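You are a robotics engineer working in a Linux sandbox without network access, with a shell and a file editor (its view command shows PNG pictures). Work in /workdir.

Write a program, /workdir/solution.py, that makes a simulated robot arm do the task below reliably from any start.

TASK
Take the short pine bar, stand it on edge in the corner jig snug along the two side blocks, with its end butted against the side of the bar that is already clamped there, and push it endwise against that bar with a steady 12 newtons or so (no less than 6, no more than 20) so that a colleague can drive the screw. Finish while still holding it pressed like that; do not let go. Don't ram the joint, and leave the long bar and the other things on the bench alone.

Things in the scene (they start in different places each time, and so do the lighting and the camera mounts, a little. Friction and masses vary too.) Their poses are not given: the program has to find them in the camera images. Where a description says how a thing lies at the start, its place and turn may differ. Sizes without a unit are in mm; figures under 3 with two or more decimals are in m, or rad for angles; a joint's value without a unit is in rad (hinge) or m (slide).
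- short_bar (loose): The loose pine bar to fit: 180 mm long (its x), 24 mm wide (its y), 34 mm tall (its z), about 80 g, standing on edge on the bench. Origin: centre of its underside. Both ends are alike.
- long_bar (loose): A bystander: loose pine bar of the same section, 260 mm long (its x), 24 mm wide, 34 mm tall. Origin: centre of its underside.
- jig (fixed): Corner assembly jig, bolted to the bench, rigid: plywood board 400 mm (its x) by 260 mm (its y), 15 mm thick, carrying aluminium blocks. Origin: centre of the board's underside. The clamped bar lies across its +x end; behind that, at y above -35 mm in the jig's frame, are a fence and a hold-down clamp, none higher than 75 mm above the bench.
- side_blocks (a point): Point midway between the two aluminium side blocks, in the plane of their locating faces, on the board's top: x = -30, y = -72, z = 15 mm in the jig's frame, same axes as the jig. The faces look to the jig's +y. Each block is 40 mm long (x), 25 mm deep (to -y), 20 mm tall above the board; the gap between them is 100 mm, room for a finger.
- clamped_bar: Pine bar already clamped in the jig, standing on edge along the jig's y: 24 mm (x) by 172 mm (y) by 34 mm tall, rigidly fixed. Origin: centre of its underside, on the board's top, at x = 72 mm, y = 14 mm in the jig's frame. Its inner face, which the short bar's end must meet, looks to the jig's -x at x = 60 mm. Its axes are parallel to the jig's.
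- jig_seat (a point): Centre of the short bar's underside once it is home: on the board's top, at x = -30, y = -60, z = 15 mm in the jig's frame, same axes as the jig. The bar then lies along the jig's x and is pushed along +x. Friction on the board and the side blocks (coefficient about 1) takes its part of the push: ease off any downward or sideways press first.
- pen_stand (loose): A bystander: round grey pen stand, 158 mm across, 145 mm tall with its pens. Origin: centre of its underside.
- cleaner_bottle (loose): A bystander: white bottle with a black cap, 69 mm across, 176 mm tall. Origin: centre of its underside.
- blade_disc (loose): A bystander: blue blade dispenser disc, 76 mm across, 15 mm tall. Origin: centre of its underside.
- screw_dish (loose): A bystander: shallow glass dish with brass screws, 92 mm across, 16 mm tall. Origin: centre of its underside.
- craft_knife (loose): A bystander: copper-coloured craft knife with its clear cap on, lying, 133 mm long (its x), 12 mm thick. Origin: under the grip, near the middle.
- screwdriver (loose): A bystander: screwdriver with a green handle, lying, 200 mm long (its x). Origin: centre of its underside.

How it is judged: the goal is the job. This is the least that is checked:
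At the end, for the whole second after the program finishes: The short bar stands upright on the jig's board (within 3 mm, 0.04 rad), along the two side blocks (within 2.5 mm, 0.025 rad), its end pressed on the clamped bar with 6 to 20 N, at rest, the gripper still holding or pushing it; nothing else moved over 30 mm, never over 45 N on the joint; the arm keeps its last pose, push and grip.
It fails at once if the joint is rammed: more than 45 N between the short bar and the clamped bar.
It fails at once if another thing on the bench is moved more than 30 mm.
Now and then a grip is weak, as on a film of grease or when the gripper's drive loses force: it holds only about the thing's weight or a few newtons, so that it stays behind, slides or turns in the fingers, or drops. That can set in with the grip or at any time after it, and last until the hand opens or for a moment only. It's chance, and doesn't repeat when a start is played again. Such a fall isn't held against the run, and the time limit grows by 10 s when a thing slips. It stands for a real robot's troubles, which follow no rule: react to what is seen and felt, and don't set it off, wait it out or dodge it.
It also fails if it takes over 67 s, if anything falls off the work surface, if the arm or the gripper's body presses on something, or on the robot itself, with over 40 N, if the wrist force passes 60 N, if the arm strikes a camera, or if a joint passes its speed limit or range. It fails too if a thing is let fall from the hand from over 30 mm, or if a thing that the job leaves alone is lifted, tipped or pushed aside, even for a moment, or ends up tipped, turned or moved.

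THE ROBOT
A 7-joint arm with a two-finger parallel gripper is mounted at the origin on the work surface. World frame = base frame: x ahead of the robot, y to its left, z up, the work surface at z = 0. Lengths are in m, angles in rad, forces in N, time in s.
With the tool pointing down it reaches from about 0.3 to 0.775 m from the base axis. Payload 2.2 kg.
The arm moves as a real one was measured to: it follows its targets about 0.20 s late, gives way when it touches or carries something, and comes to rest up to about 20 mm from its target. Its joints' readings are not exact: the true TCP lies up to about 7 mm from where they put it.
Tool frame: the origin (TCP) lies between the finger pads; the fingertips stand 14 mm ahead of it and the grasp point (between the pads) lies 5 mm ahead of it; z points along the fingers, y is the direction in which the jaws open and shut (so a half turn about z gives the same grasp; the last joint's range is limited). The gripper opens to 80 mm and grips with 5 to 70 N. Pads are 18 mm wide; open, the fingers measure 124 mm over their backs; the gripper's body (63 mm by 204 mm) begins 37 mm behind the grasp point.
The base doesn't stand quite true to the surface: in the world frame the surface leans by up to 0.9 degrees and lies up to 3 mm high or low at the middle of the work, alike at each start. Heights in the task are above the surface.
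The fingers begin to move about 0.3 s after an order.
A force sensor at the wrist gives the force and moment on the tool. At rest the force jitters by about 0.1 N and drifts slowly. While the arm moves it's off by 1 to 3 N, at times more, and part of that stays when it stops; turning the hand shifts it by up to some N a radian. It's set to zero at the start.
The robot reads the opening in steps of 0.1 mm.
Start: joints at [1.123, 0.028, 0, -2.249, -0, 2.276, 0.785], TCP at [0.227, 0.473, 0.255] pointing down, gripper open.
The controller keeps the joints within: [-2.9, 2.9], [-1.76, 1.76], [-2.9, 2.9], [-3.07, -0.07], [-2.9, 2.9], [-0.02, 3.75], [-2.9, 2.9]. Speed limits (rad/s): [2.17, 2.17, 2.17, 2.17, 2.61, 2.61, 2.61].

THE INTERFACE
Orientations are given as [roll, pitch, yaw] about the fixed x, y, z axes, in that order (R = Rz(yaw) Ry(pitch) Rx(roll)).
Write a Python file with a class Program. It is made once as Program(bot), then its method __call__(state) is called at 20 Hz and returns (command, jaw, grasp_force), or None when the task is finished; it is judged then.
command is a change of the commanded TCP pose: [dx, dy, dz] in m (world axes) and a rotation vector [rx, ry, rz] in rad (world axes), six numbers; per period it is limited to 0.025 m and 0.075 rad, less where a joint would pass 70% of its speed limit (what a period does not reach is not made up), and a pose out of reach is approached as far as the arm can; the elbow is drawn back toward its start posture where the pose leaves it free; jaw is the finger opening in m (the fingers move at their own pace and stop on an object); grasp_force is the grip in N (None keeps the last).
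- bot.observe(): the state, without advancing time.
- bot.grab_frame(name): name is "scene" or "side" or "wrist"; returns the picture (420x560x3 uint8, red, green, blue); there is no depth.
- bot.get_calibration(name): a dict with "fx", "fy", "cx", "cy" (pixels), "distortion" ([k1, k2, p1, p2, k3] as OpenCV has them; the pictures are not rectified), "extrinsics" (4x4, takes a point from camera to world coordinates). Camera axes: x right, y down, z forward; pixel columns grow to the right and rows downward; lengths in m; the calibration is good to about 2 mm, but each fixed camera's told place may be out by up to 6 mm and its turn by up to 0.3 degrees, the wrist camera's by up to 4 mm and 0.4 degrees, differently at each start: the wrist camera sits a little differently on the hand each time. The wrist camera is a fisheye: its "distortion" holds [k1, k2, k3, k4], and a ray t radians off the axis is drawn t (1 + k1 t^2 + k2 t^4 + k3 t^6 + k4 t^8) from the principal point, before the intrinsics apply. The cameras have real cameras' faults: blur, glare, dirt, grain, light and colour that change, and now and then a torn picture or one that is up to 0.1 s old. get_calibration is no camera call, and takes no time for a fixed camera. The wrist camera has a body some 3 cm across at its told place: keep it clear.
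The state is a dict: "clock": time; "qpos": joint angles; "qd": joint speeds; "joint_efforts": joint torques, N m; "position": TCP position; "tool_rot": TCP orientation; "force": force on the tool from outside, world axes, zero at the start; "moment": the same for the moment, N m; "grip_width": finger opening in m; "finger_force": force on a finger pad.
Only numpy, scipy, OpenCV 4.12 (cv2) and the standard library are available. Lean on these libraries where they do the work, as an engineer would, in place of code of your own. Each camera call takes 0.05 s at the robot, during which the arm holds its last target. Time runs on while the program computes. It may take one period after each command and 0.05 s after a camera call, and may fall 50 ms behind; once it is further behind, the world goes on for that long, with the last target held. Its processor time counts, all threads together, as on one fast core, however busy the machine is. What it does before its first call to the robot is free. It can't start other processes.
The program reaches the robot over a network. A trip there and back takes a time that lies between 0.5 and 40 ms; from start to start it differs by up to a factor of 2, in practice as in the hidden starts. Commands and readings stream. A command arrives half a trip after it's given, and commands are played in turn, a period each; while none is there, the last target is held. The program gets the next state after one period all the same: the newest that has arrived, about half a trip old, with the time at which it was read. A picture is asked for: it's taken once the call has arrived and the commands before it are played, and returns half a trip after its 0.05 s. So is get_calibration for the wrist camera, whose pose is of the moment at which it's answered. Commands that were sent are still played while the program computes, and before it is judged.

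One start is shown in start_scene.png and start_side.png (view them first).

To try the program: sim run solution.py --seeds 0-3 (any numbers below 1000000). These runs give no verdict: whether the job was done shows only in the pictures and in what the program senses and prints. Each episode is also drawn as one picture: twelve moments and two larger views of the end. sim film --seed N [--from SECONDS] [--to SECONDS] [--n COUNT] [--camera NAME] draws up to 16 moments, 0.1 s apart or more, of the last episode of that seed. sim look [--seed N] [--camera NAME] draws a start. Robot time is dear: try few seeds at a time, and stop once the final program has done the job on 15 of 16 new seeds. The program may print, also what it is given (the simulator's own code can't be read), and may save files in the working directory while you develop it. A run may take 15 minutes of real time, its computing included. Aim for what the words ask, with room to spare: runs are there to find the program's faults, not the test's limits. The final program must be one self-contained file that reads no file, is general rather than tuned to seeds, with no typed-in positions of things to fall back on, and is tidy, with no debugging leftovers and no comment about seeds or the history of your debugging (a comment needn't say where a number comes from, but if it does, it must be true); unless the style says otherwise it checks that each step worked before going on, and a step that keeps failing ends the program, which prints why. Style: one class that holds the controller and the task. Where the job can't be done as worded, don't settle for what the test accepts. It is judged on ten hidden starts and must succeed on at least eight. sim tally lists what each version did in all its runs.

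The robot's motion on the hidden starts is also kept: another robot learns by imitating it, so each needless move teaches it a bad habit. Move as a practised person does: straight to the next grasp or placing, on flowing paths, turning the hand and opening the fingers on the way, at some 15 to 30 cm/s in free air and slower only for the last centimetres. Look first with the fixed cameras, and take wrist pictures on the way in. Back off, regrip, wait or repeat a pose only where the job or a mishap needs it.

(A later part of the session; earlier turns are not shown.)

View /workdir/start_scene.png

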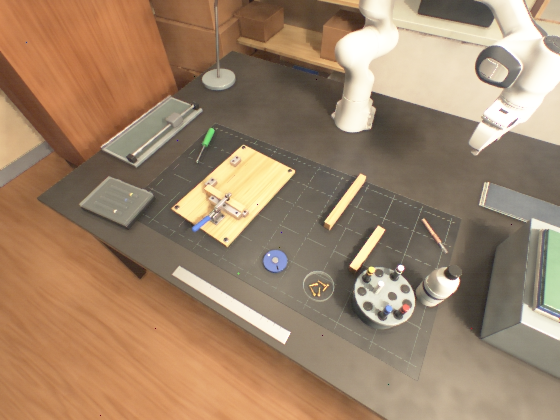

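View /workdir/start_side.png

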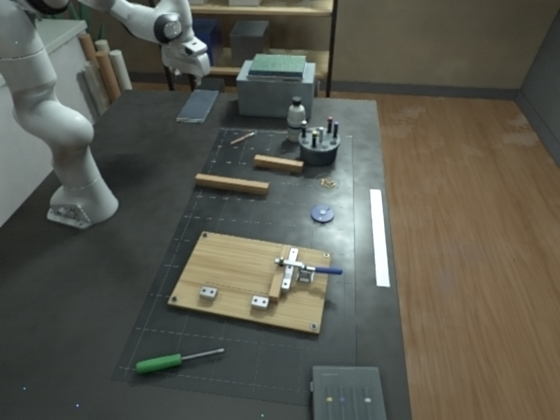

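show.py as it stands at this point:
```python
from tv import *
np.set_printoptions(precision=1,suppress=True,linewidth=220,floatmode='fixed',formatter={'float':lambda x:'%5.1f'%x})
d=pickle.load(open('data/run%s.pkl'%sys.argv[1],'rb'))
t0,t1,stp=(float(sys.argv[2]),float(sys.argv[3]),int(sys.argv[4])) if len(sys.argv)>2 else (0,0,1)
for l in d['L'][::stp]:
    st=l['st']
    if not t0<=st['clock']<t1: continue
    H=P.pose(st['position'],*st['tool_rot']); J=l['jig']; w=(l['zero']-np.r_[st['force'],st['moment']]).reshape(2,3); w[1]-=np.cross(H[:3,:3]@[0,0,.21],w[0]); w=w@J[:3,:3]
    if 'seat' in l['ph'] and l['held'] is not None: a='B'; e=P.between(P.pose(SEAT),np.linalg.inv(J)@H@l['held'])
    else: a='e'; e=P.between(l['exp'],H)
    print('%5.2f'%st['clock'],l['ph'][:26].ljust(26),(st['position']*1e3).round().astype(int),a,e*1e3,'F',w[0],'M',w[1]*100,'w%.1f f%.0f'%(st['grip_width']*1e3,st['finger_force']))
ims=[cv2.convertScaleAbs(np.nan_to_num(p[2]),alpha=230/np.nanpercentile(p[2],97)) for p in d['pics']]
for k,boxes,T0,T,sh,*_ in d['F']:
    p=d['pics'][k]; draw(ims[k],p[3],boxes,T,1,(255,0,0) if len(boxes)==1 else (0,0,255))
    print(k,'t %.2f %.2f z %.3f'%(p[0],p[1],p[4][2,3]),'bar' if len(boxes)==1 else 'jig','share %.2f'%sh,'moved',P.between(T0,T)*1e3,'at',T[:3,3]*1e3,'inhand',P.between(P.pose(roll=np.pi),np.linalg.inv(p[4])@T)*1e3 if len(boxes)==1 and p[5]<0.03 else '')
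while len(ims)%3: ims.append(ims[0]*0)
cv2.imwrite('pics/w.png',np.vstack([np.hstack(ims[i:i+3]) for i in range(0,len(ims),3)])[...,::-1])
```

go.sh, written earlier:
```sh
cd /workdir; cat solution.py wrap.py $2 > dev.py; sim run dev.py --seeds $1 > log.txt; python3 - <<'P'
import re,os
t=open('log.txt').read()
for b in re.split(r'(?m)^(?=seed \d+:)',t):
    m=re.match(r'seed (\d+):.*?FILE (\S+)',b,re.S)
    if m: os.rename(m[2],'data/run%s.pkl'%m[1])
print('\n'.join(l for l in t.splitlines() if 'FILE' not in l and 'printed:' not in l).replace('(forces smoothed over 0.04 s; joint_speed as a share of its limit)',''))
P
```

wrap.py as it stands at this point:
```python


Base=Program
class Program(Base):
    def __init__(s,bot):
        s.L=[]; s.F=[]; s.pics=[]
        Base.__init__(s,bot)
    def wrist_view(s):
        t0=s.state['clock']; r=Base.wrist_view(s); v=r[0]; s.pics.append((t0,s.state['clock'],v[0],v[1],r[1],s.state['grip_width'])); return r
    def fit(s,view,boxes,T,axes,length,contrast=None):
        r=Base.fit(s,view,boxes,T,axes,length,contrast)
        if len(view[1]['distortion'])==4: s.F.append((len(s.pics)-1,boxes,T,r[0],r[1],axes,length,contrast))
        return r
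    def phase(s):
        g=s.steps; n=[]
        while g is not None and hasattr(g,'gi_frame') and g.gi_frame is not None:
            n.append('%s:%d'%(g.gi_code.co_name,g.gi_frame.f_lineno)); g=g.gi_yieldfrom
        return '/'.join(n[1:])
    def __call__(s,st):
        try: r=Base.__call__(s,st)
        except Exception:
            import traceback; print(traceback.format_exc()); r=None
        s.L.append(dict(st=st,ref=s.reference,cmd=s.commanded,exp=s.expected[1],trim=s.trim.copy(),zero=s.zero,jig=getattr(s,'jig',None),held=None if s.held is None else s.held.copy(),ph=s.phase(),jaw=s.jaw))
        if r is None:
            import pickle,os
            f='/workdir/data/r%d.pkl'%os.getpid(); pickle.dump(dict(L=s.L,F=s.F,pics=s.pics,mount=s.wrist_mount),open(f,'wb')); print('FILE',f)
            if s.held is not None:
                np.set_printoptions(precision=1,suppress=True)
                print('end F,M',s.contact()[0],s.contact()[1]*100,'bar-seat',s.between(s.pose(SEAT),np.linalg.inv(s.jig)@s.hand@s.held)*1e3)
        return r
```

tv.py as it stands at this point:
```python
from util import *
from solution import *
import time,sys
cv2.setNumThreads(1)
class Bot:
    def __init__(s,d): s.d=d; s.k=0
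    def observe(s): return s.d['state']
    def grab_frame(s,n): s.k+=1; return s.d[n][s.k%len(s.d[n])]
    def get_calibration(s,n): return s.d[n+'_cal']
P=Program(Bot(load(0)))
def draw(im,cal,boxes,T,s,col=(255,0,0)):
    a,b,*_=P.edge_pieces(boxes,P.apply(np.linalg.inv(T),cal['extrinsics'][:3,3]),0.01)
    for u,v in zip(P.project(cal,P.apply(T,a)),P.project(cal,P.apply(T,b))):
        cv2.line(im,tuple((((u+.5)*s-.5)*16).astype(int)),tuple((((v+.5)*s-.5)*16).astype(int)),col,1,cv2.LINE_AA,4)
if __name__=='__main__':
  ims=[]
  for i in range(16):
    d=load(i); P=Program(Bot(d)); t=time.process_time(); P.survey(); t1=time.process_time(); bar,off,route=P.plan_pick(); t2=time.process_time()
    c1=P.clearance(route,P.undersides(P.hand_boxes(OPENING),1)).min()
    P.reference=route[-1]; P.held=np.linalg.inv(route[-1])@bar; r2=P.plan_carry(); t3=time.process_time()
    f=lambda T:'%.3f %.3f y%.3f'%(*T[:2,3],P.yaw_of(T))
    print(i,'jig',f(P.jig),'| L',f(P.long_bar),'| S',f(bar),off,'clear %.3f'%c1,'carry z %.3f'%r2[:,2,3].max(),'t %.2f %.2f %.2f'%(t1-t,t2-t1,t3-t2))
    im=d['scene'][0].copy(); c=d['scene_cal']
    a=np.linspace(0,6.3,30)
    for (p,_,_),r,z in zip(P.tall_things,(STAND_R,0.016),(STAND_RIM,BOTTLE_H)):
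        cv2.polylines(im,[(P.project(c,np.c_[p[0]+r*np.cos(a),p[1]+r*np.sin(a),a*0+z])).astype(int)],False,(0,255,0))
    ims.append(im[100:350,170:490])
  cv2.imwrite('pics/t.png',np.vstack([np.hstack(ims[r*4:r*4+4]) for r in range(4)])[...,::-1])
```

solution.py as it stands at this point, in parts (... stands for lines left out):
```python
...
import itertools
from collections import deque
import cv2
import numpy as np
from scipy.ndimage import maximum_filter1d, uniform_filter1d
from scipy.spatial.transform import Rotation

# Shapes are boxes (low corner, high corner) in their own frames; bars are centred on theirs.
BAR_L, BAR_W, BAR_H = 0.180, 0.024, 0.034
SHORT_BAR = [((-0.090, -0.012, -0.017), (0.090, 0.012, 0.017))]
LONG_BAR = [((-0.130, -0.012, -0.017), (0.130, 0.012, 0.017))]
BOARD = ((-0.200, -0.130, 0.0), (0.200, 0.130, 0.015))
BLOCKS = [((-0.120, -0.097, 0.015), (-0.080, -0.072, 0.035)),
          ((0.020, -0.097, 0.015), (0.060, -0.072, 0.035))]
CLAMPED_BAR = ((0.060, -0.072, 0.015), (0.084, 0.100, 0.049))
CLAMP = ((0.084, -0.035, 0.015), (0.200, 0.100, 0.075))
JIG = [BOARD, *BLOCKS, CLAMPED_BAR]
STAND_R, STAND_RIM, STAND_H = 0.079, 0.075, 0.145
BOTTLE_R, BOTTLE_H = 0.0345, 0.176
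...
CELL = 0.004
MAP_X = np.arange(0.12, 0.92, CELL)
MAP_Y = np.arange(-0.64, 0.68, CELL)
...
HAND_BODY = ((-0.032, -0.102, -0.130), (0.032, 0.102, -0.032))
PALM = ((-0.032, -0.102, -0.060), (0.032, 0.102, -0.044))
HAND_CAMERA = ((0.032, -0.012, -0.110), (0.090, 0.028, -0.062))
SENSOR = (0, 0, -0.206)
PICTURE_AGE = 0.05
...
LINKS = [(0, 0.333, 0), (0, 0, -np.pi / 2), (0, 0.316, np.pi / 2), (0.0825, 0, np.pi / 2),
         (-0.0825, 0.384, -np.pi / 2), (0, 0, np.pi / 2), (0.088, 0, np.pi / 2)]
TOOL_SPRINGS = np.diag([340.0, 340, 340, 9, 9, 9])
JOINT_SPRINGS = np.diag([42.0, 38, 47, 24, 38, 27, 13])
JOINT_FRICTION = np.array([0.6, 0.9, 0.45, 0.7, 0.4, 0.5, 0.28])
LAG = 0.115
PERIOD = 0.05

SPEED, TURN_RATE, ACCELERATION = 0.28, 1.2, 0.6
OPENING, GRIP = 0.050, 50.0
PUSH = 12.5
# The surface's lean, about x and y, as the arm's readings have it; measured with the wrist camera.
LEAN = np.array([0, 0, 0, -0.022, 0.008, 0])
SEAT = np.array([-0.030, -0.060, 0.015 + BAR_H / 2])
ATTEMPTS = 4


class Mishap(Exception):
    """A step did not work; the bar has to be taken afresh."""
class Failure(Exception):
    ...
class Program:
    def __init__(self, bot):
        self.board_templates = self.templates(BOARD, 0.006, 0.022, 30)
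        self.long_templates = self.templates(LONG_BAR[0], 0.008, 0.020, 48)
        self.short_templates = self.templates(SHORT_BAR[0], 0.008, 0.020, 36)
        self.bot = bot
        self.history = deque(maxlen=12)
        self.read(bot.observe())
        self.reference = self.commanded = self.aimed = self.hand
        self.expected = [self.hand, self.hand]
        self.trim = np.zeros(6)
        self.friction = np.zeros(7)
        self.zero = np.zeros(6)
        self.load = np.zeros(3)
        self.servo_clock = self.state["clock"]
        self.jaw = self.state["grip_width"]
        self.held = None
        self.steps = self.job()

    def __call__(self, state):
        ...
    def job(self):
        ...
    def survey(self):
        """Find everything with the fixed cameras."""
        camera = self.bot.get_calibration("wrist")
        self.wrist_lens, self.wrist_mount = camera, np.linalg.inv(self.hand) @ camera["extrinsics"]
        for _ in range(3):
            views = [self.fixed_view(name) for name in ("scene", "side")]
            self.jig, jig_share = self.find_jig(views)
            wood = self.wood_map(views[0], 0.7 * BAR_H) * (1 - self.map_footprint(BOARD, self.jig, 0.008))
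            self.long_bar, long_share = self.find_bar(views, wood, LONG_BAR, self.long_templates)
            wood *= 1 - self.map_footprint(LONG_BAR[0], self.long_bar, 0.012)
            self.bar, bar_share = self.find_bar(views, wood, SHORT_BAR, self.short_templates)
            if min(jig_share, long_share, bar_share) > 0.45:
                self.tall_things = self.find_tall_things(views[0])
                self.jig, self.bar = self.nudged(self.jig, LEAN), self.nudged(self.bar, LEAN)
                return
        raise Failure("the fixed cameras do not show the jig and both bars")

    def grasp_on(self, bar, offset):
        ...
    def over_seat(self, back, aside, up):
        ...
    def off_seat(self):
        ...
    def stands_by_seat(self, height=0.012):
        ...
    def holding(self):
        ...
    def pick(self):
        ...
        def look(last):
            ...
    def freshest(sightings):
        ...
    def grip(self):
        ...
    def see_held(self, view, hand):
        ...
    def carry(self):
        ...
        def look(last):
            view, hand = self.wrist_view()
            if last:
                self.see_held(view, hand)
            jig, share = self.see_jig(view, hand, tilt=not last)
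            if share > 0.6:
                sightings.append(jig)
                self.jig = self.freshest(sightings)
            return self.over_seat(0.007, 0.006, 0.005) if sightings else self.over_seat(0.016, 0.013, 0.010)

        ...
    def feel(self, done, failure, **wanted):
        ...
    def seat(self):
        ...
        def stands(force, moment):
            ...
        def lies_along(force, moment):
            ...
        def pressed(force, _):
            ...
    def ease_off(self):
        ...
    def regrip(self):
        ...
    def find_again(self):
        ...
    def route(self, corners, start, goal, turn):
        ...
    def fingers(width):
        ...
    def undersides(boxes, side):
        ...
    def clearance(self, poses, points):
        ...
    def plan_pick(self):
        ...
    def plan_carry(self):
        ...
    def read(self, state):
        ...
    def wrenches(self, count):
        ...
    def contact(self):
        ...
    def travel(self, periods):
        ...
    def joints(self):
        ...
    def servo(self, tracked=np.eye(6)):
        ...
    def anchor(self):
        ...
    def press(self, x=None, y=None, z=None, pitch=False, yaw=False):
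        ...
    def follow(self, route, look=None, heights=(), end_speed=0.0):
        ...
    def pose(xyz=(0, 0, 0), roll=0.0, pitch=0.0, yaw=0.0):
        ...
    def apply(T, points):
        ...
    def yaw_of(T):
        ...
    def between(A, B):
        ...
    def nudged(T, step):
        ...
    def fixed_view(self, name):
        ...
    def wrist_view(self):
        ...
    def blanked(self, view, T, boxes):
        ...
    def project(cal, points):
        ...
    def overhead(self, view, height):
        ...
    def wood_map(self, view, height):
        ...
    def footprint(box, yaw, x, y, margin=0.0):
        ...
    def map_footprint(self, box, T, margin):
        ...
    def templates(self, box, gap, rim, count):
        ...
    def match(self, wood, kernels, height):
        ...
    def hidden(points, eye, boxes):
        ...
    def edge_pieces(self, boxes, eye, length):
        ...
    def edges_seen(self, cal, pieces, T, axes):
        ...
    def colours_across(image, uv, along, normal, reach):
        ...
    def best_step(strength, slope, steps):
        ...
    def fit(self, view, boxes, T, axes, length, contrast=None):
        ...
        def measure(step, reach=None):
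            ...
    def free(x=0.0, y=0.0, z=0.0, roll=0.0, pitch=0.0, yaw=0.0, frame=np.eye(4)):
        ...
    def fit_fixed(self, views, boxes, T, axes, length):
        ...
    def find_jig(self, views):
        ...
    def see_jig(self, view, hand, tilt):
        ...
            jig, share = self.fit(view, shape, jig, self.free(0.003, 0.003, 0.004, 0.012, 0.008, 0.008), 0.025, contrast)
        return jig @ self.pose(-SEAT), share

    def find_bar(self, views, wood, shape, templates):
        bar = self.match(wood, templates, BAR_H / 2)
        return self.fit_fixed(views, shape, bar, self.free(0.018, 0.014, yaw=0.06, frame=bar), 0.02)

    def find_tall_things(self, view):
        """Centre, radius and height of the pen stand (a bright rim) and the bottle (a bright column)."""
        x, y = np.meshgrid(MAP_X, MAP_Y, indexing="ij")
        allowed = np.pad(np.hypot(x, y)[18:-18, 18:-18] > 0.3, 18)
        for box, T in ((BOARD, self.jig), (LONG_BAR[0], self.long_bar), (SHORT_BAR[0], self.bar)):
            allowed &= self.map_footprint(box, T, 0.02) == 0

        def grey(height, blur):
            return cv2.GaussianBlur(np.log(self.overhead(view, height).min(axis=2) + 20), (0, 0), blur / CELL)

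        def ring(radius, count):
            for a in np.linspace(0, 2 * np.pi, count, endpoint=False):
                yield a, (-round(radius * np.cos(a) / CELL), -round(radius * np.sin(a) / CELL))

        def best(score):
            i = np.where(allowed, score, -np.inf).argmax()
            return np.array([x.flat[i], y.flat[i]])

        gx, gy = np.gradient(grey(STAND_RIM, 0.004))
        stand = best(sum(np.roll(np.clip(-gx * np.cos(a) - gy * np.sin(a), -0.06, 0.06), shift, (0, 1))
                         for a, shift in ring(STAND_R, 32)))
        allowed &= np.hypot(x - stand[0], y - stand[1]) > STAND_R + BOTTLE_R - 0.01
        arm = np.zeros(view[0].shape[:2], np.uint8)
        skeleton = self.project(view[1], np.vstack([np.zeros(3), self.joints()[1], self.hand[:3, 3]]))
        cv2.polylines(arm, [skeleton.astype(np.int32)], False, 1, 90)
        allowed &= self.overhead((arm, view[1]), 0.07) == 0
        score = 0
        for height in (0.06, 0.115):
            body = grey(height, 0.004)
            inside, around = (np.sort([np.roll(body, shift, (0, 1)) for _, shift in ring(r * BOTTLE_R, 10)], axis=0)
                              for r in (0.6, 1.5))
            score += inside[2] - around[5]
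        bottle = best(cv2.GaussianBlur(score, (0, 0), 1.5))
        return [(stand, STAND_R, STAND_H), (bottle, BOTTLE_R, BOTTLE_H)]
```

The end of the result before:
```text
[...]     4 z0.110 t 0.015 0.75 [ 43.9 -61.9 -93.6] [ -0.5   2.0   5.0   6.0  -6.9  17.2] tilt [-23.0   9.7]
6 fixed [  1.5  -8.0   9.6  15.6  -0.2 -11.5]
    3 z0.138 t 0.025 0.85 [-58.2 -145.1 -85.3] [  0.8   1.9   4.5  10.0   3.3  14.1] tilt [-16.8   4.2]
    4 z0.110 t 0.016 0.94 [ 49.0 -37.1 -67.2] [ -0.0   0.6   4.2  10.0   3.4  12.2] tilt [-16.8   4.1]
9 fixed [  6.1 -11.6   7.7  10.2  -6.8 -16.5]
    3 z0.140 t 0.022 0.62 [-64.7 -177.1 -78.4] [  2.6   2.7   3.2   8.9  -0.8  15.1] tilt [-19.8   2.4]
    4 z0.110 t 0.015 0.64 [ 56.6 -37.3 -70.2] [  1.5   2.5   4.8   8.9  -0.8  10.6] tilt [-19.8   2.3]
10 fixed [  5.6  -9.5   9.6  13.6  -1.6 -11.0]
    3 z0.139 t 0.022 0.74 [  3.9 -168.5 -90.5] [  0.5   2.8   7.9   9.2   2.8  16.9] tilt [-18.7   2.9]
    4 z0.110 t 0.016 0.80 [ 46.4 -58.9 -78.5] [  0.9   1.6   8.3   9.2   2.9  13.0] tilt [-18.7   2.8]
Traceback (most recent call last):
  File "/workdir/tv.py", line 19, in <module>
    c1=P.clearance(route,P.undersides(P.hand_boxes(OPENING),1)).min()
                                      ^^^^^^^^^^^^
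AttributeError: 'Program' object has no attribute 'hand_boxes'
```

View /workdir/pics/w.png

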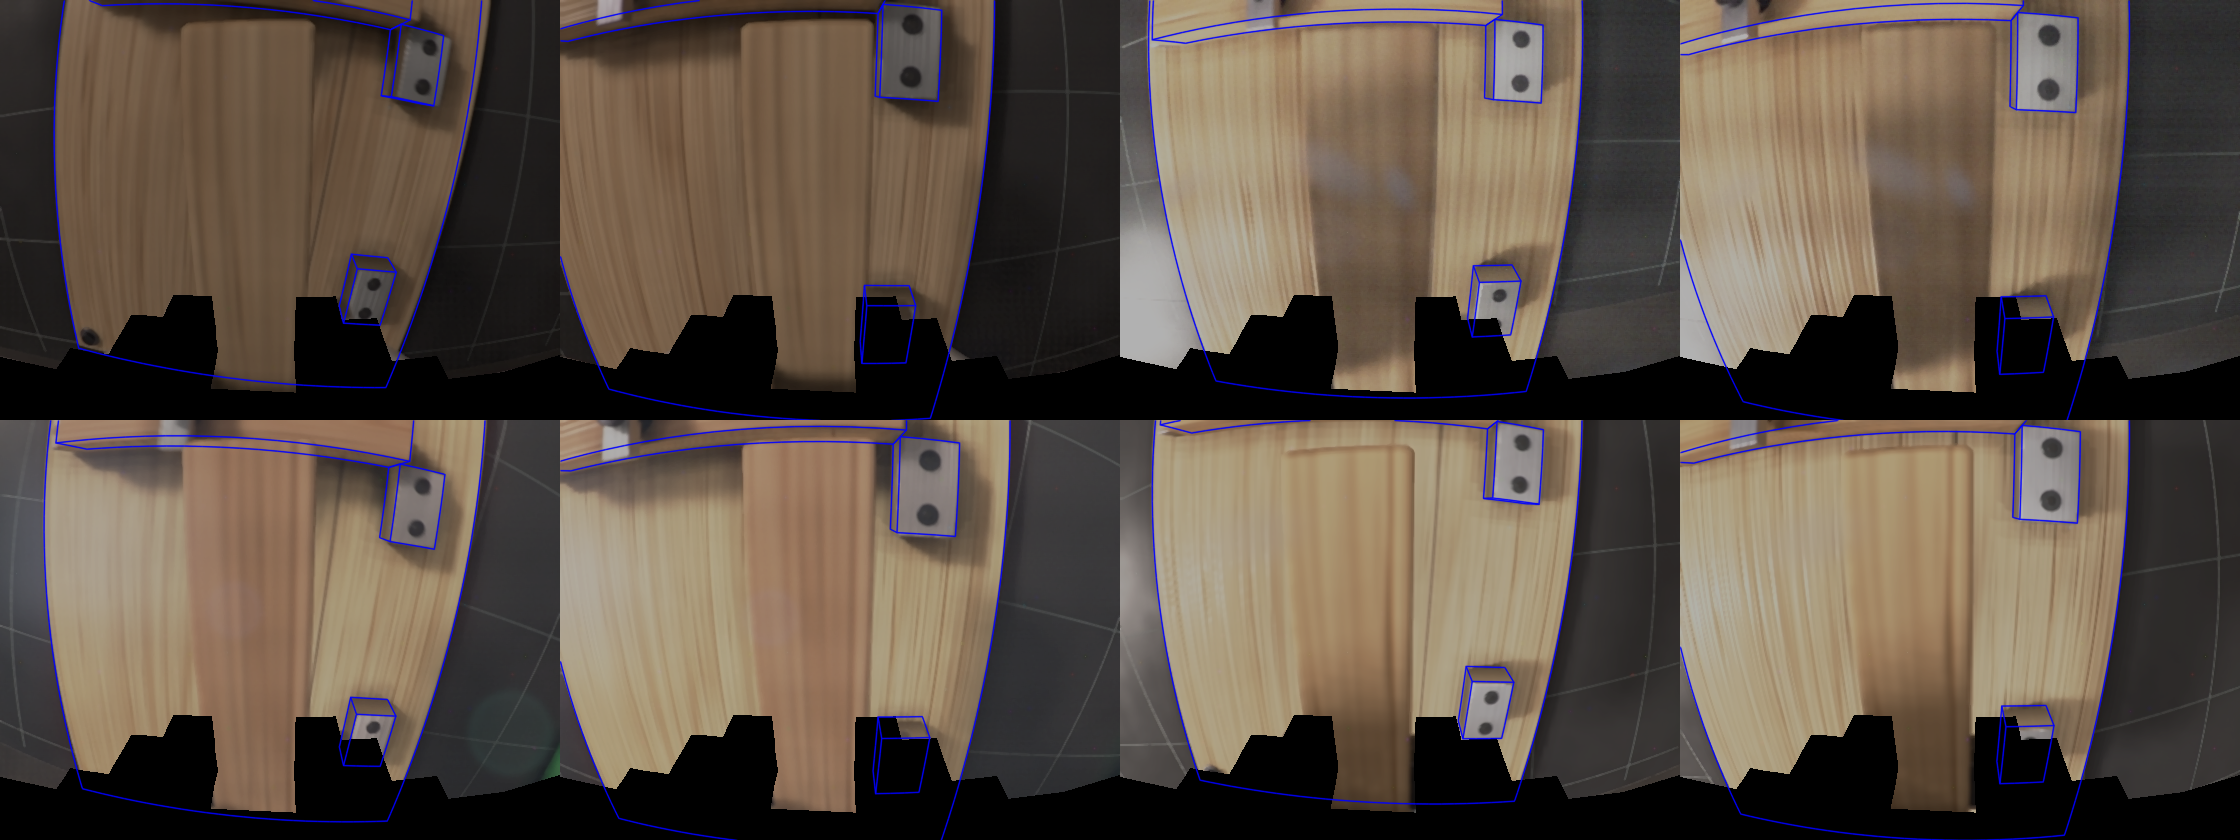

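```bash
cd /workdir; python3 - <<'E'
s=open('solution.py').read()
def rep(a,b):
    global s
    assert s.count(a)==1,(s.count(a),a)
    s=s.replace(a,b)
rep("# The surface's lean, about x and y, as the arm's readings have it; measured with the wrist camera.\nLEAN = np.array([0, 0, 0, -0.022, 0.008, 0])","# The surface's height and lean as the arm's readings have them, measured by touch and wrist camera.\nSURFACE = np.array([0, 0, 0.004, -0.021, 0.006, 0])")
rep("self.nudged(self.jig, LEAN), self.nudged(self.bar, LEAN)","self.nudged(self.jig, SURFACE), self.nudged(self.bar, SURFACE)")
rep("self.over_seat(0.007, 0.006, 0.005) if","self.over_seat(0.007, 0.007, 0.007) if")
rep("                self.tall_things = self.find_tall_things(views[0])\n","                self.first_views, self.tall_things = views, self.find_tall_things(views[0])\n")
open('solution.py','w').write(s)
w=open('wrap.py').read()
w=w.replace("        if r is None:\n","        if r is None:\n            s.final=s.wrist_view()\n").replace("mount=s.wrist_mount)","mount=s.wrist_mount,extra=getattr(s,'extra',None))")
open('wrap.py','w').write(w)
E
sed -i 's/P.hand_boxes(OPENING)/[HAND_BODY,HAND_CAMERA,*P.fingers(OPENING)]/' tv.py
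cat > drop1.py <<'E'

Base2=Program
class Program(Base2):
    def __call__(s,st):
        if s.held is not None and not hasattr(s,'dropped'):
            k=int(s.jig[0,3]*1e4)%3 if not hasattr(s,'k') else s.k; s.k=k
            if np.linalg.norm(s.off_seat()[:2])<(0.42,0.25,0.15)[k] and s.hand[2,3]>0.09: s.dropped=1; s.jaw=0.03; print('drop',k,st['clock'])
        return Base2.__call__(s,st)
    def find_again(s):
        s.held=None; s.jaw=OPENING; at=s.hand
        goal=s.reference.copy(); goal[2,3]=0.22
        yield from s.follow(s.route([],s.reference,goal,(0,0)))
        for _ in range(6): yield s.servo()
        s.extra=dict(first=s.first_views,now=[s.fixed_view(n) for n in ('scene','side')],wrist=s.wrist_view(),at=at,jig=s.jig,long=s.long_bar,tall=s.tall_things)
        raise Failure('test')
E
bash go.sh 11-16 drop1.py; mkdir -p drops; for i in 11 12 13 14 15 16; do cp data/run$i.pkl drops/; done; python3 - <<'E'
from tv import *
rows=[]
for i in range(11,17):
    e=pickle.load(open('drops/run%d.pkl'%i,'rb'))['extra']
    if e is None: continue
    rows.append(np.hstack([e['now'][0][0][60:330,120:480],e['now'][1][0][100:370,60:420],cv2.resize(np.nan_to_num(e['wrist'][0][0]),(360,270))]+[np.clip(128+2*(e['now'][0][0]-e['first'][0][0]),0,255)[60:330,120:480]]))
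cv2.imwrite('pics/t.png',np.vstack(rows).astype(np.uint8)[...,::-1])
E
```

View /workdir/pics/t.png

```text
seed 11: ran (10.97 s, 0.34 s of it while the program computed)
  peaks : {'wrist_N': 2.09, 'joint_speed': 0.41}
    drop 2 7.7083
    At 8.1 s: the bar has slipped out of the hand.
    Stopped: test
seed 12: ran (10.86 s, 0.77 s of it while the program computed)
  peaks : {'wrist_N': 1.85, 'joint_speed': 0.31}
    drop 2 7.6917
    At 8.1 s: the bar has slipped out of the hand.
    Stopped: test
seed 13: ran (9.38 s, 0.58 s of it while the program computed)
  peaks : {'wrist_N': 2.14, 'joint_speed': 0.21}
    drop 1 6.1667
    At 6.6 s: the bar has slipped out of the hand.
    Stopped: test
seed 14: ran (9.02 s, 0.88 s of it while the program computed)
  peaks : {'wrist_N': 1.51, 'joint_speed': 0.23}
    At 6.0 s: the bar has slipped out of the hand.
    Stopped: test
seed 15: ran (9.56 s, 0.45 s of it while the program computed)
  peaks : {'wrist_N': 1.6, 'joint_speed': 0.36}
    drop 1 6.4333
    At 6.8 s: the bar has slipped out of the hand.
    Stopped: test
seed 16: ran (10.13 s, 0.68 s of it while the program computed)
  peaks : {'wrist_N': 2.05, 'joint_speed': 0.25}
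    drop 2 6.8583
    At 7.3 s: the bar has slipped out of the hand.
    Stopped: test
seed 11 drawn, picture: /workdir/pics/film_36_11.png
seed 12 drawn, picture: /workdir/pics/film_36_12.png
seed 13 drawn, picture: /workdir/pics/film_36_13.png
seed 14 drawn, picture: /workdir/pics/film_36_14.png
seed 15 drawn, picture: /workdir/pics/film_36_15.png
seed 16 drawn, picture: /workdir/pics/film_36_16.png
6 run
```

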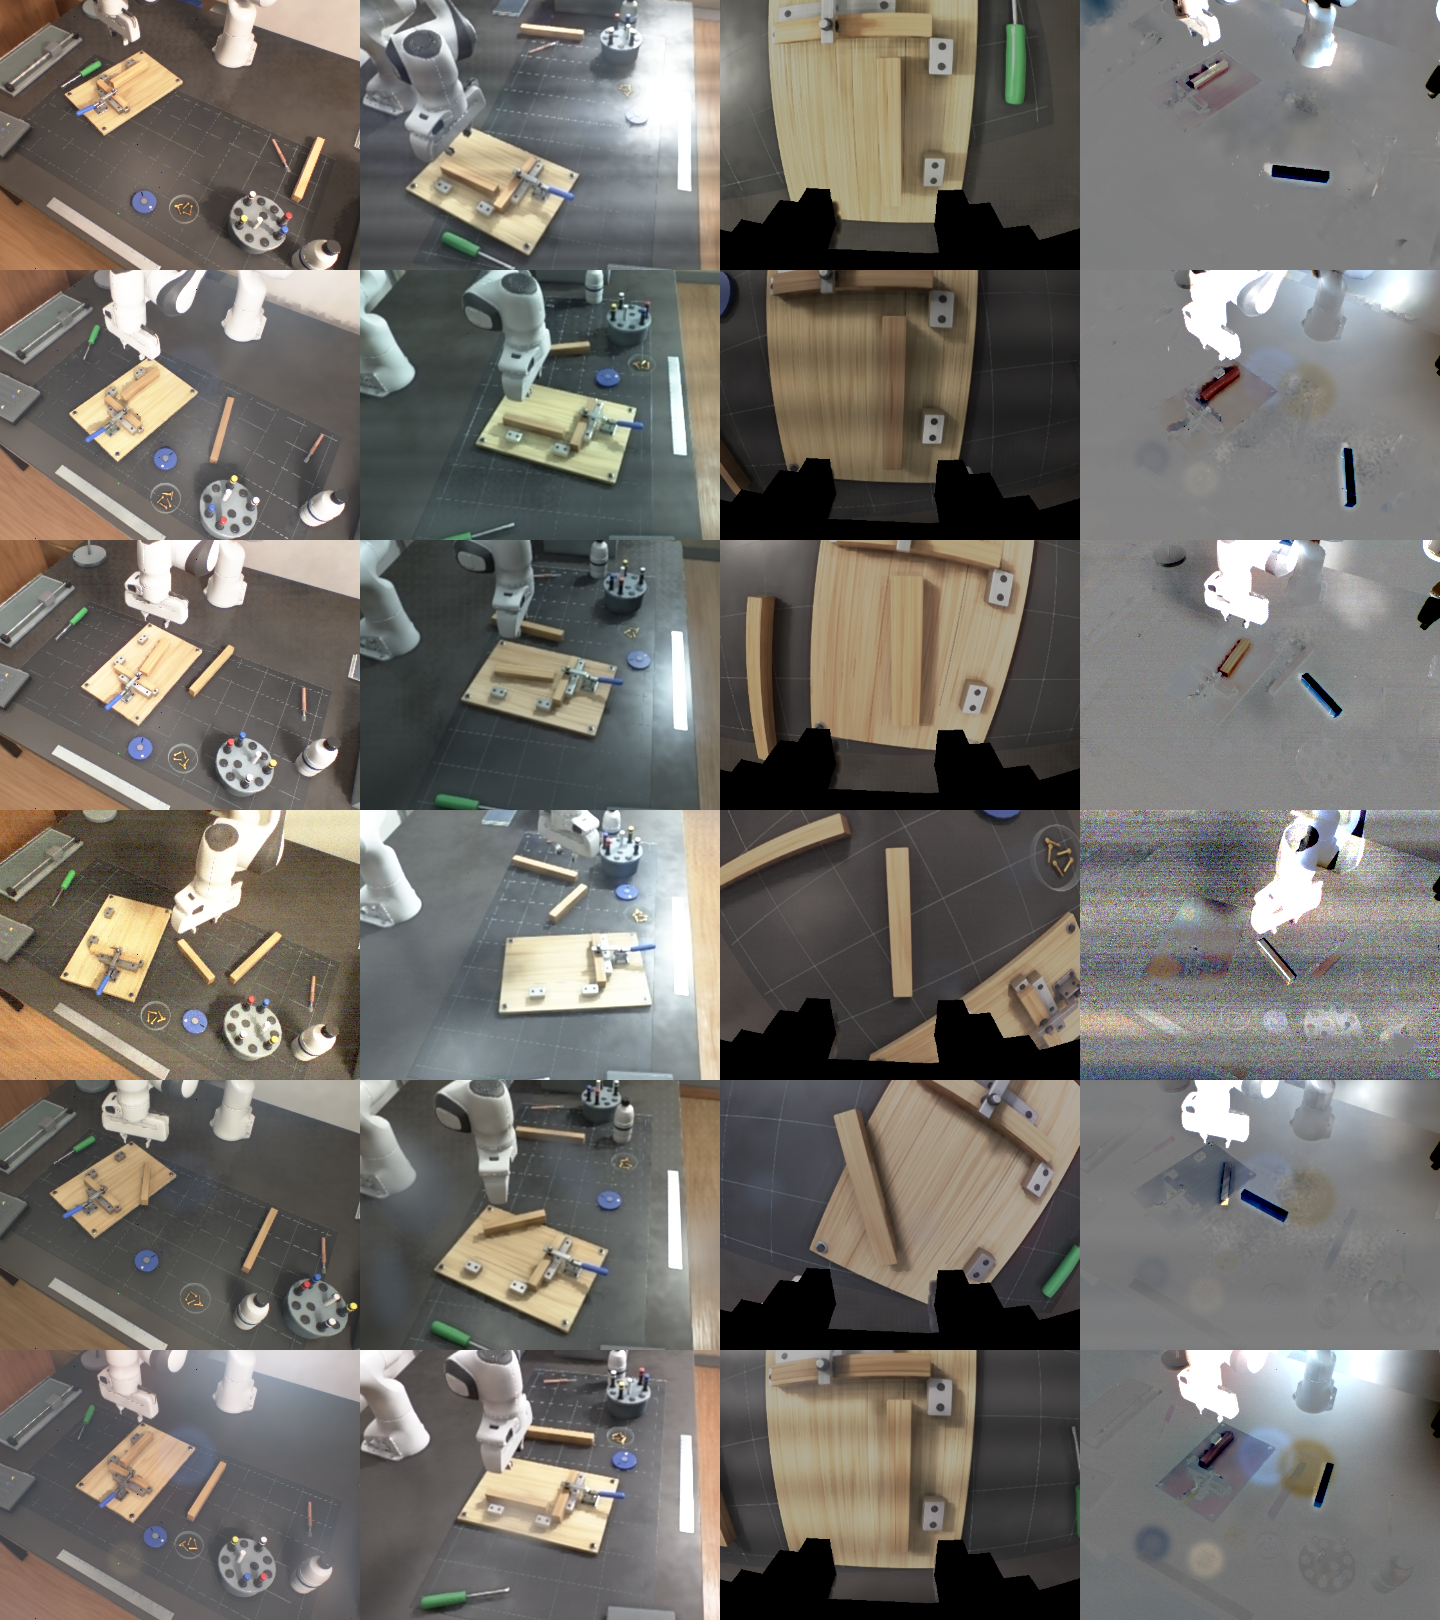

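```bash
cd /workdir; python3 - <<'E'
s=open('solution.py').read()
def rep(a,b):
    global s
    assert s.count(a)==1,(s.count(a),a)
    s=s.replace(a,b)
rep("LONG_BAR = ","FALLEN_BAR = [((-0.090, -0.017, -0.012), (0.090, 0.017, 0.012))]\nLONG_BAR = ")
rep("self.first_views, self.tall_things = views, self.find_tall_things(views[0])","self.first_views, self.first_jig = views, self.jig\n                self.tall_things = self.find_tall_things(views[0])")
rep('''    def find_tall_things(''','''    def find_dropped_bar(self, views, wrist, near):
        """Pose and shape (on edge or on its side) of a bar that fell near a point, and how well it shows.

        On the bench it is told by its colour, on the board by what has changed since the first pictures.
        """
        changes = []
        for (now, cal), (then, _) in zip(views, self.first_views):
            ratio = self.overhead((cv2.GaussianBlur(np.log((now + 20) / (then + 20)), (0, 0), 0.8), cal), 0.032)
            ratio = np.clip(128 + 200 * ratio, 0, 255).astype(np.uint8)
            change = cv2.absdiff(ratio, cv2.medianBlur(ratio, 41)).max(axis=2)
            changes.append(np.tanh(change / 25))
        board = self.map_footprint(BOARD, self.first_jig, 0.012)
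        evidence = board * np.sqrt(changes[0] * changes[1]) + (1 - board) * self.wood_map(views[0], 0.7 * BAR_H)
        evidence *= 1 - self.map_footprint(LONG_BAR[0], self.long_bar, 0.010)
        evidence *= np.hypot(MAP_X[:, None] - near[0], MAP_Y - near[1]) < 0.30
        place = self.match(evidence.astype(np.float32), self.short_templates, 0.0)
        place[2, 3] = BOARD[1][2] * self.footprint(BOARD, self.yaw_of(self.first_jig), *(place - self.first_jig)[:2, 3]).round()
        options = []
        for shape in (SHORT_BAR, FALLEN_BAR):
            bar = place @ self.pose((0, 0, shape[0][1][2]))
            bar, share = self.fit_fixed(views, shape, bar, self.free(0.018, 0.014, yaw=0.08, frame=bar), 0.02)
            bar = self.nudged(bar, SURFACE + self.camera_offset)
            seen, close_share = self.fit(wrist, shape, bar, self.free(0.014, 0.010, 0.004, yaw=0.05, frame=bar), 0.012)
            options.append((seen if close_share > 0.5 else bar, shape, (share + 2 * close_share) / 3))
        return max(options, key=lambda option: option[2])

    def find_tall_things(''')
rep("        self.held = None\n","        self.held = None\n        self.shape = SHORT_BAR\n        self.camera_offset = np.zeros(6)\n")
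open('solution.py','w').write(s)
E
cat > dt.py <<'E'
from tv import *
np.set_printoptions(precision=1,suppress=True,linewidth=220,formatter={'float':lambda x:'%5.1f'%x})
rows=[]
of=P.fit
def f(*a,**k):
    r=of(*a,**k); print('      ',a[1][0][1][1],'%.2f'%r[1],P.between(a[2],r[0])*1e3); return r
P.fit=f
for i in sys.argv[1:]:
    d=pickle.load(open('drops/run%s.pkl'%i,'rb')); e=d['extra']
    P.first_views=e['first']; P.first_jig=P.nudged(d['L'][3]['jig'],-SURFACE); P.long_bar=e['long']
    F=[f for f in d['F'] if f[0]<2]; P.camera_offset=P.between(F[0][2],F[-1][3])*[1,1,0,0,0,0]
    t=time.process_time(); bar,shape,sh=P.find_dropped_bar(e['now'],e['wrist'][0],e['at'][:2,3]); print(i,bar[:3,3]*1e3,shape is SHORT_BAR,sh,time.process_time()-t)
    ims=[]
    for v in e['now']+[e['wrist'][0]]:
        im=np.nan_to_num(v[0]).astype(np.uint8); draw(im,v[1],shape,bar,1); ims.append(im)
    rows.append(np.hstack([ims[1][:,100:400],ims[2]]))
if len(rows)%2: rows.append(rows[0]*0)
cv2.imwrite('pics/t.png',np.vstack([np.hstack(rows[i:i+2]) for i in range(0,len(rows),2)])[...,::-1])
E
python3 dt.py 11 12 13 14 15 16; python3 show.py 14 4.5 6.3 1 | cut -c1-190
```

View /workdir/pics/t.png

```text
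       0.012 0.82 [ -4.9 -16.4   0.0   0.0   0.0 -12.4]
       0.012 0.84 [ 14.1  -9.4   0.0   0.0   0.0  60.5]
       0.012 0.60 [  4.5  -8.2   0.1  -0.4  -1.3 -64.1]
       0.017 0.84 [ -4.5 -19.8   0.0   0.0   0.0  -9.9]
       0.017 0.91 [ 10.8  -0.4   0.0   0.0   0.0 -30.6]
       0.017 0.76 [ 13.1   6.3  -1.3  -0.2  -0.8 -38.1]
11 [366.9 -343.1  29.7] False 0.8098765432098766 0.333488695
       0.012 0.80 [  0.2 -14.4   0.0   0.0   0.0 -41.4]
       0.012 0.82 [  7.4   4.9   0.0   0.0   0.0  81.7]
       0.012 0.24 [-14.9   9.4   0.9   0.1   0.3  16.2]
       0.017 0.56 [-11.7  13.4   0.0   0.0   0.0  39.0]
       0.017 0.64 [  7.1   7.2   0.0   0.0   0.0  61.3]
       0.017 0.41 [-14.6  10.0   1.0   0.2   0.8  37.5]
12 [518.0 -177.1  31.0] False 0.4883190883190884 0.347896341
       0.012 0.78 [ 11.8  14.3   0.0   0.0   0.0 -12.4]
       0.012 0.71 [  3.4  -1.4   0.0   0.0   0.0 -25.1]
       0.012 0.49 [ 13.4   5.5  -0.7  -0.0  -0.0  -0.4]
       0.017 0.67 [ 15.9  14.6   0.0   0.0   0.0  -3.7]
       0.017 0.82 [ -1.2  -8.5   0.0   0.0   0.0   1.8]
       0.017 0.81 [ -7.2   4.5   0.1  -0.2  -0.8 -36.8]
13 [477.7 -112.6  31.1] False 0.8172839506172839 0.32730613200000014
       0.012 0.93 [  4.1  -1.4   0.0   0.0   0.0 -25.5]
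       0.012 0.91 [  3.5  -8.4   0.0   0.0   0.0 -12.8]
       0.012 1.00 [  2.1  -1.6   1.1  -0.1  -0.5 -22.9]
       0.017 0.69 [ -2.9  -0.3   0.0   0.0   0.0 -17.0]
       0.017 0.80 [  0.2  -0.5   0.0   0.0   0.0  -5.6]
       0.017 0.50 [ -0.0  -9.7   0.7  -0.2  -0.7 -32.2]
14 [577.8  91.3  22.1] True 0.9777777777777779 0.3330190439999998
       0.012 0.64 [ -1.7 -26.3   0.0   0.0   0.0 -41.7]
       0.012 0.09 [ -0.5  -0.3   0.0   0.0   0.0  -2.0]
       0.012 0.00 [  0.0   0.0   0.0   0.0   0.0   0.0]
       0.017 0.61 [ -5.2 -29.3   0.0   0.0   0.0 -49.6]
       0.017 0.04 [ -0.8  -0.2   0.0   0.0   0.0   0.8]
       0.017 0.00 [  0.0   0.0   0.0   0.0   0.0   0.0]
15 [221.0 -287.1  21.0] True 0.21296296296296294 0.23946307499999975
       0.012 0.48 [ -8.8  -8.6   0.0   0.0   0.0   8.3]
       0.012 0.04 [  1.7   0.9   0.0   0.0   0.0   2.5]
       0.012 0.00 [  0.0   0.0   0.0   0.0   0.0   0.0]
       0.017 0.54 [  5.0   1.5   0.0   0.0   0.0  21.8]
       0.017 0.04 [ -0.2   0.6   0.0   0.0   0.0   0.9]
       0.017 0.07 [  1.6  -1.5  -0.0   0.0   0.0   0.1]
16 [241.3 -340.3  16.0] False 0.22462462462462462 0.26092753
 4.51 pick:169/follow:465        [570 100  45] e [ -1.7   1.0   1.2   3.5   5.1   4.7] F [ -0.1  -0.2  -0.5] M [  6.3  -2.2   0.6] w50.0 f0
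 4.56 pick:169/follow:465        [570 100  43] e [ -1.5   1.1   1.1   4.3   4.8   4.4] F [ -0.5  -0.3   0.1] M [  8.4  -8.9   1.4] w50.0 f0
 4.61 pick:169/follow:465        [570 100  40] e [ -1.4   1.1   0.9   5.1   4.6   4.0] F [  0.3   0.2   0.1] M [ -1.7   8.4  -0.2] w50.0 f0
 4.66 pick:169/follow:465        [571 100  38] e [ -1.2   1.2   0.6   6.0   4.4   3.7] F [ -0.1  -0.5   0.6] M [ 12.7  -2.3   1.3] w50.0 f0
 4.71 pick:169/follow:465        [571 100  36] e [ -1.1   1.2   0.2   6.8   4.2   3.3] F [ -0.1  -0.2   0.6] M [  6.8  -1.6   0.5] w50.0 f0
 4.76 pick:169/follow:465        [571 100  34] e [ -0.9   1.2  -0.1   7.5   4.0   2.9] F [ -0.4  -0.3   0.2] M [  8.7  -8.0   0.5] w50.0 f0
 4.81 pick:170/grip:186          [571 100  32] e [ -0.7   1.1  -0.5   8.1   3.8   2.5] F [ -0.1  -0.8   0.7] M [ 19.4  -2.0   1.1] w50.0 f0
 4.86 pick:170/grip:186          [571 100  31] e [ -0.5   1.1  -0.8   8.6   3.7   2.2] F [  0.1  -0.6   0.4] M [ 15.7   3.6   0.5] w50.0 f0
 4.91 pick:170/grip:186          [572 100  30] e [ -0.3   1.0  -1.1   8.9   3.3   1.9] F [ -0.1  -0.4   0.5] M [ 10.9  -0.4  -0.3] w50.0 f0
 4.96 pick:170/grip:186          [572 100  29] e [ -0.2   0.9  -1.2   8.9   3.1   1.8] F [  0.1  -0.2   0.5] M [  7.3   2.0   0.9] w50.0 f0
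 5.01 pick:170/grip:186          [572 100  29] e [ -0.1   0.9  -1.2   8.5   3.0   1.9] F [  0.2  -0.1   0.1] M [  3.4   5.0   0.3] w50.0 f0
 5.06 pick:170/grip:186          [572 100  29] e [ -0.0   0.9  -1.0   7.2   2.7   1.5] F [  0.1   0.2   0.0] M [ -0.5   0.4   0.6] w50.0 f0
 5.11 pick:170/grip:186          [572  99  29] e [  0.1   0.8  -0.7   5.3   2.3   0.6] F [ -0.4  -0.1  -0.2] M [  2.2  -9.4  -0.2] w50.0 f0
 5.16 pick:170/grip:186          [572  99  29] e [  0.2   0.8  -0.4   2.9   1.9  -0.4] F [ -0.2  -0.1   0.2] M [  3.2  -4.6   0.6] w47.9 f0
 5.21 pick:170/grip:186          [572  99  29] e [  0.3   0.7  -0.3   0.4   1.4  -0.9] F [ -0.1  -0.3  -0.0] M [  7.2  -0.8   0.4] w43.8 f0
 5.26 pick:170/grip:186          [572  99  29] e [  0.4   0.6  -0.2  -2.0   1.1  -1.0] F [ -0.0  -0.2   0.2] M [  4.0  -0.1   1.1] w39.2 f0
 5.31 pick:170/grip:186          [572  99  29] e [  0.4   0.6  -0.1  -3.9   0.9  -1.0] F [ -0.1  -0.2   0.3] M [  5.7  -0.5   0.8] w34.3 f0
 5.36 pick:170/grip:186          [572  99  29] e [  0.4   0.5  -0.1  -5.3   0.7  -0.8] F [  0.4  -0.1   0.8] M [ -0.7  -4.3   1.5] w29.4 f0
 5.41 pick:170/grip:186          [572  99  29] e [  0.4   0.6  -0.0  -6.3   0.6  -0.5] F [  0.1  -0.1   0.1] M [ -0.2   0.9  -0.4] w24.3 f0
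 5.46 carry:221                  [572  99  29] e [  0.6   0.6  -0.2  -7.0  -0.2   0.0] F [  0.0   0.2   1.4] M [ -2.7   2.6   0.6] w23.7 f50
 5.51 carry:221                  [572  99  29] e [  0.6   0.7  -0.6  -7.1  -0.3   0.7] F [ -0.3   0.0   0.9] M [ -1.5  -1.4  -0.9] w23.7 f50
 5.56 carry:221                  [572 100  29] e [  0.5   1.0  -1.7  -6.6  -0.2   1.2] F [ -0.2   0.5   0.4] M [-10.2  -3.1  -1.8] w23.7 f50
 5.61 carry:221                  [572 100  29] e [  0.5   1.1  -3.3  -5.8  -0.1   1.7] F [ -0.5   0.4   0.7] M [ -8.2  -4.0  -0.8] w23.7 f50
 5.66 carry:221                  [573 100  30] e [  0.6   1.1  -5.7  -5.1  -0.3   2.1] F [  0.3  -0.2   1.3] M [  3.8   2.0   0.9] w23.9 f10
 5.71 carry:221                  [573 100  30] e [  1.0   1.0  -8.6  -4.9  -1.5   3.6] F [  0.2  -0.1   0.3] M [  0.8  -4.6   0.5] w23.9 f6
 5.76 carry:221                  [574  99  32] e [  1.9   0.8 -11.8  -5.4  -3.8   4.9] F [ -0.2  -0.5  -0.6] M [  9.9  -7.6  -0.5] w23.9 f6
 5.81 carry:221                  [575  99  35] e [  2.7   0.8 -23.5  -5.9  -5.2   8.3] F [  0.7   0.1   0.0] M [  0.1  12.7   1.0] w23.9 f6
 5.92 carry:221                  [577 100  46] e [  4.7   1.9 -18.0  -5.9  -6.3   9.4] F [  0.5  -0.8   0.2] M [ 15.9   8.2   0.7] w23.9 f6
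 5.97 carry:221                  [578 101  53] e [  5.7   2.6 -17.9  -4.7  -7.6  13.8] F [  0.4  -0.3  -1.4] M [  7.3   8.5  -0.4] w20.3 f0
 6.02 find_again:815/follow:465  [578 102  60] e [  6.6   3.3 -17.1  -3.4  -8.5  16.1] F [  0.8   0.4  -1.7] M [ -6.4  19.4  -2.2] w10.3 f0
 6.07 find_again:815/follow:465  [579 102  69] e [  7.2   4.0 -14.6  -2.0  -8.4  14.0] F [ -0.8   0.6  -1.4] M [-12.0 -14.0  -1.1] w3.7 f0
 6.12 find_again:815/follow:465  [580 103  78] e [  7.7   4.7 -10.7  -0.6  -8.4   9.0] F [  0.3  -0.5  -0.4] M [ 11.4   7.1  -0.1] w1.2 f0
 6.17 find_again:815/follow:465  [580 104  87] e [  8.1   5.3  -6.5   0.8  -9.5   5.3] F [ -1.5  -0.5  -1.2] M [ 11.4 -26.2   0.3] w0.4 f0
 6.22 find_again:815/follow:465  [580 104  95] e [  8.1   5.6  -3.5   2.2 -10.7   2.9] F [ -1.5   0.2  -1.9] M [ -2.7 -27.2   0.2] w0.4 f0
 6.27 find_again:815/follow:465  [580 104 102] e [  7.6   5.5  -2.3   3.1 -11.4   1.5] F [ -0.2  -1.2  -1.8] M [ 26.0  -0.9   0.2] w0.4 f0
0 t 3.46 3.51 z 0.127 bar share 1.00 moved [  8.2  -6.5   1.5  -0.2  -0.5 -25.7] at [570.0  93.8  22.5] inhand 
1 t 3.66 3.71 z 0.100 bar share 1.00 moved [ -0.4   0.3   1.8   0.0   0.1   4.0] at [569.6  94.1  24.3] inhand 
2 t 5.81 5.87 z 0.036 bar share 0.86 moved [  1.7  -0.9  -3.5   0.0   0.0   0.0] at [573.9  93.4  27.2] inhand [ -5.7   1.9   8.6   0.0   6.1   0.0]
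```

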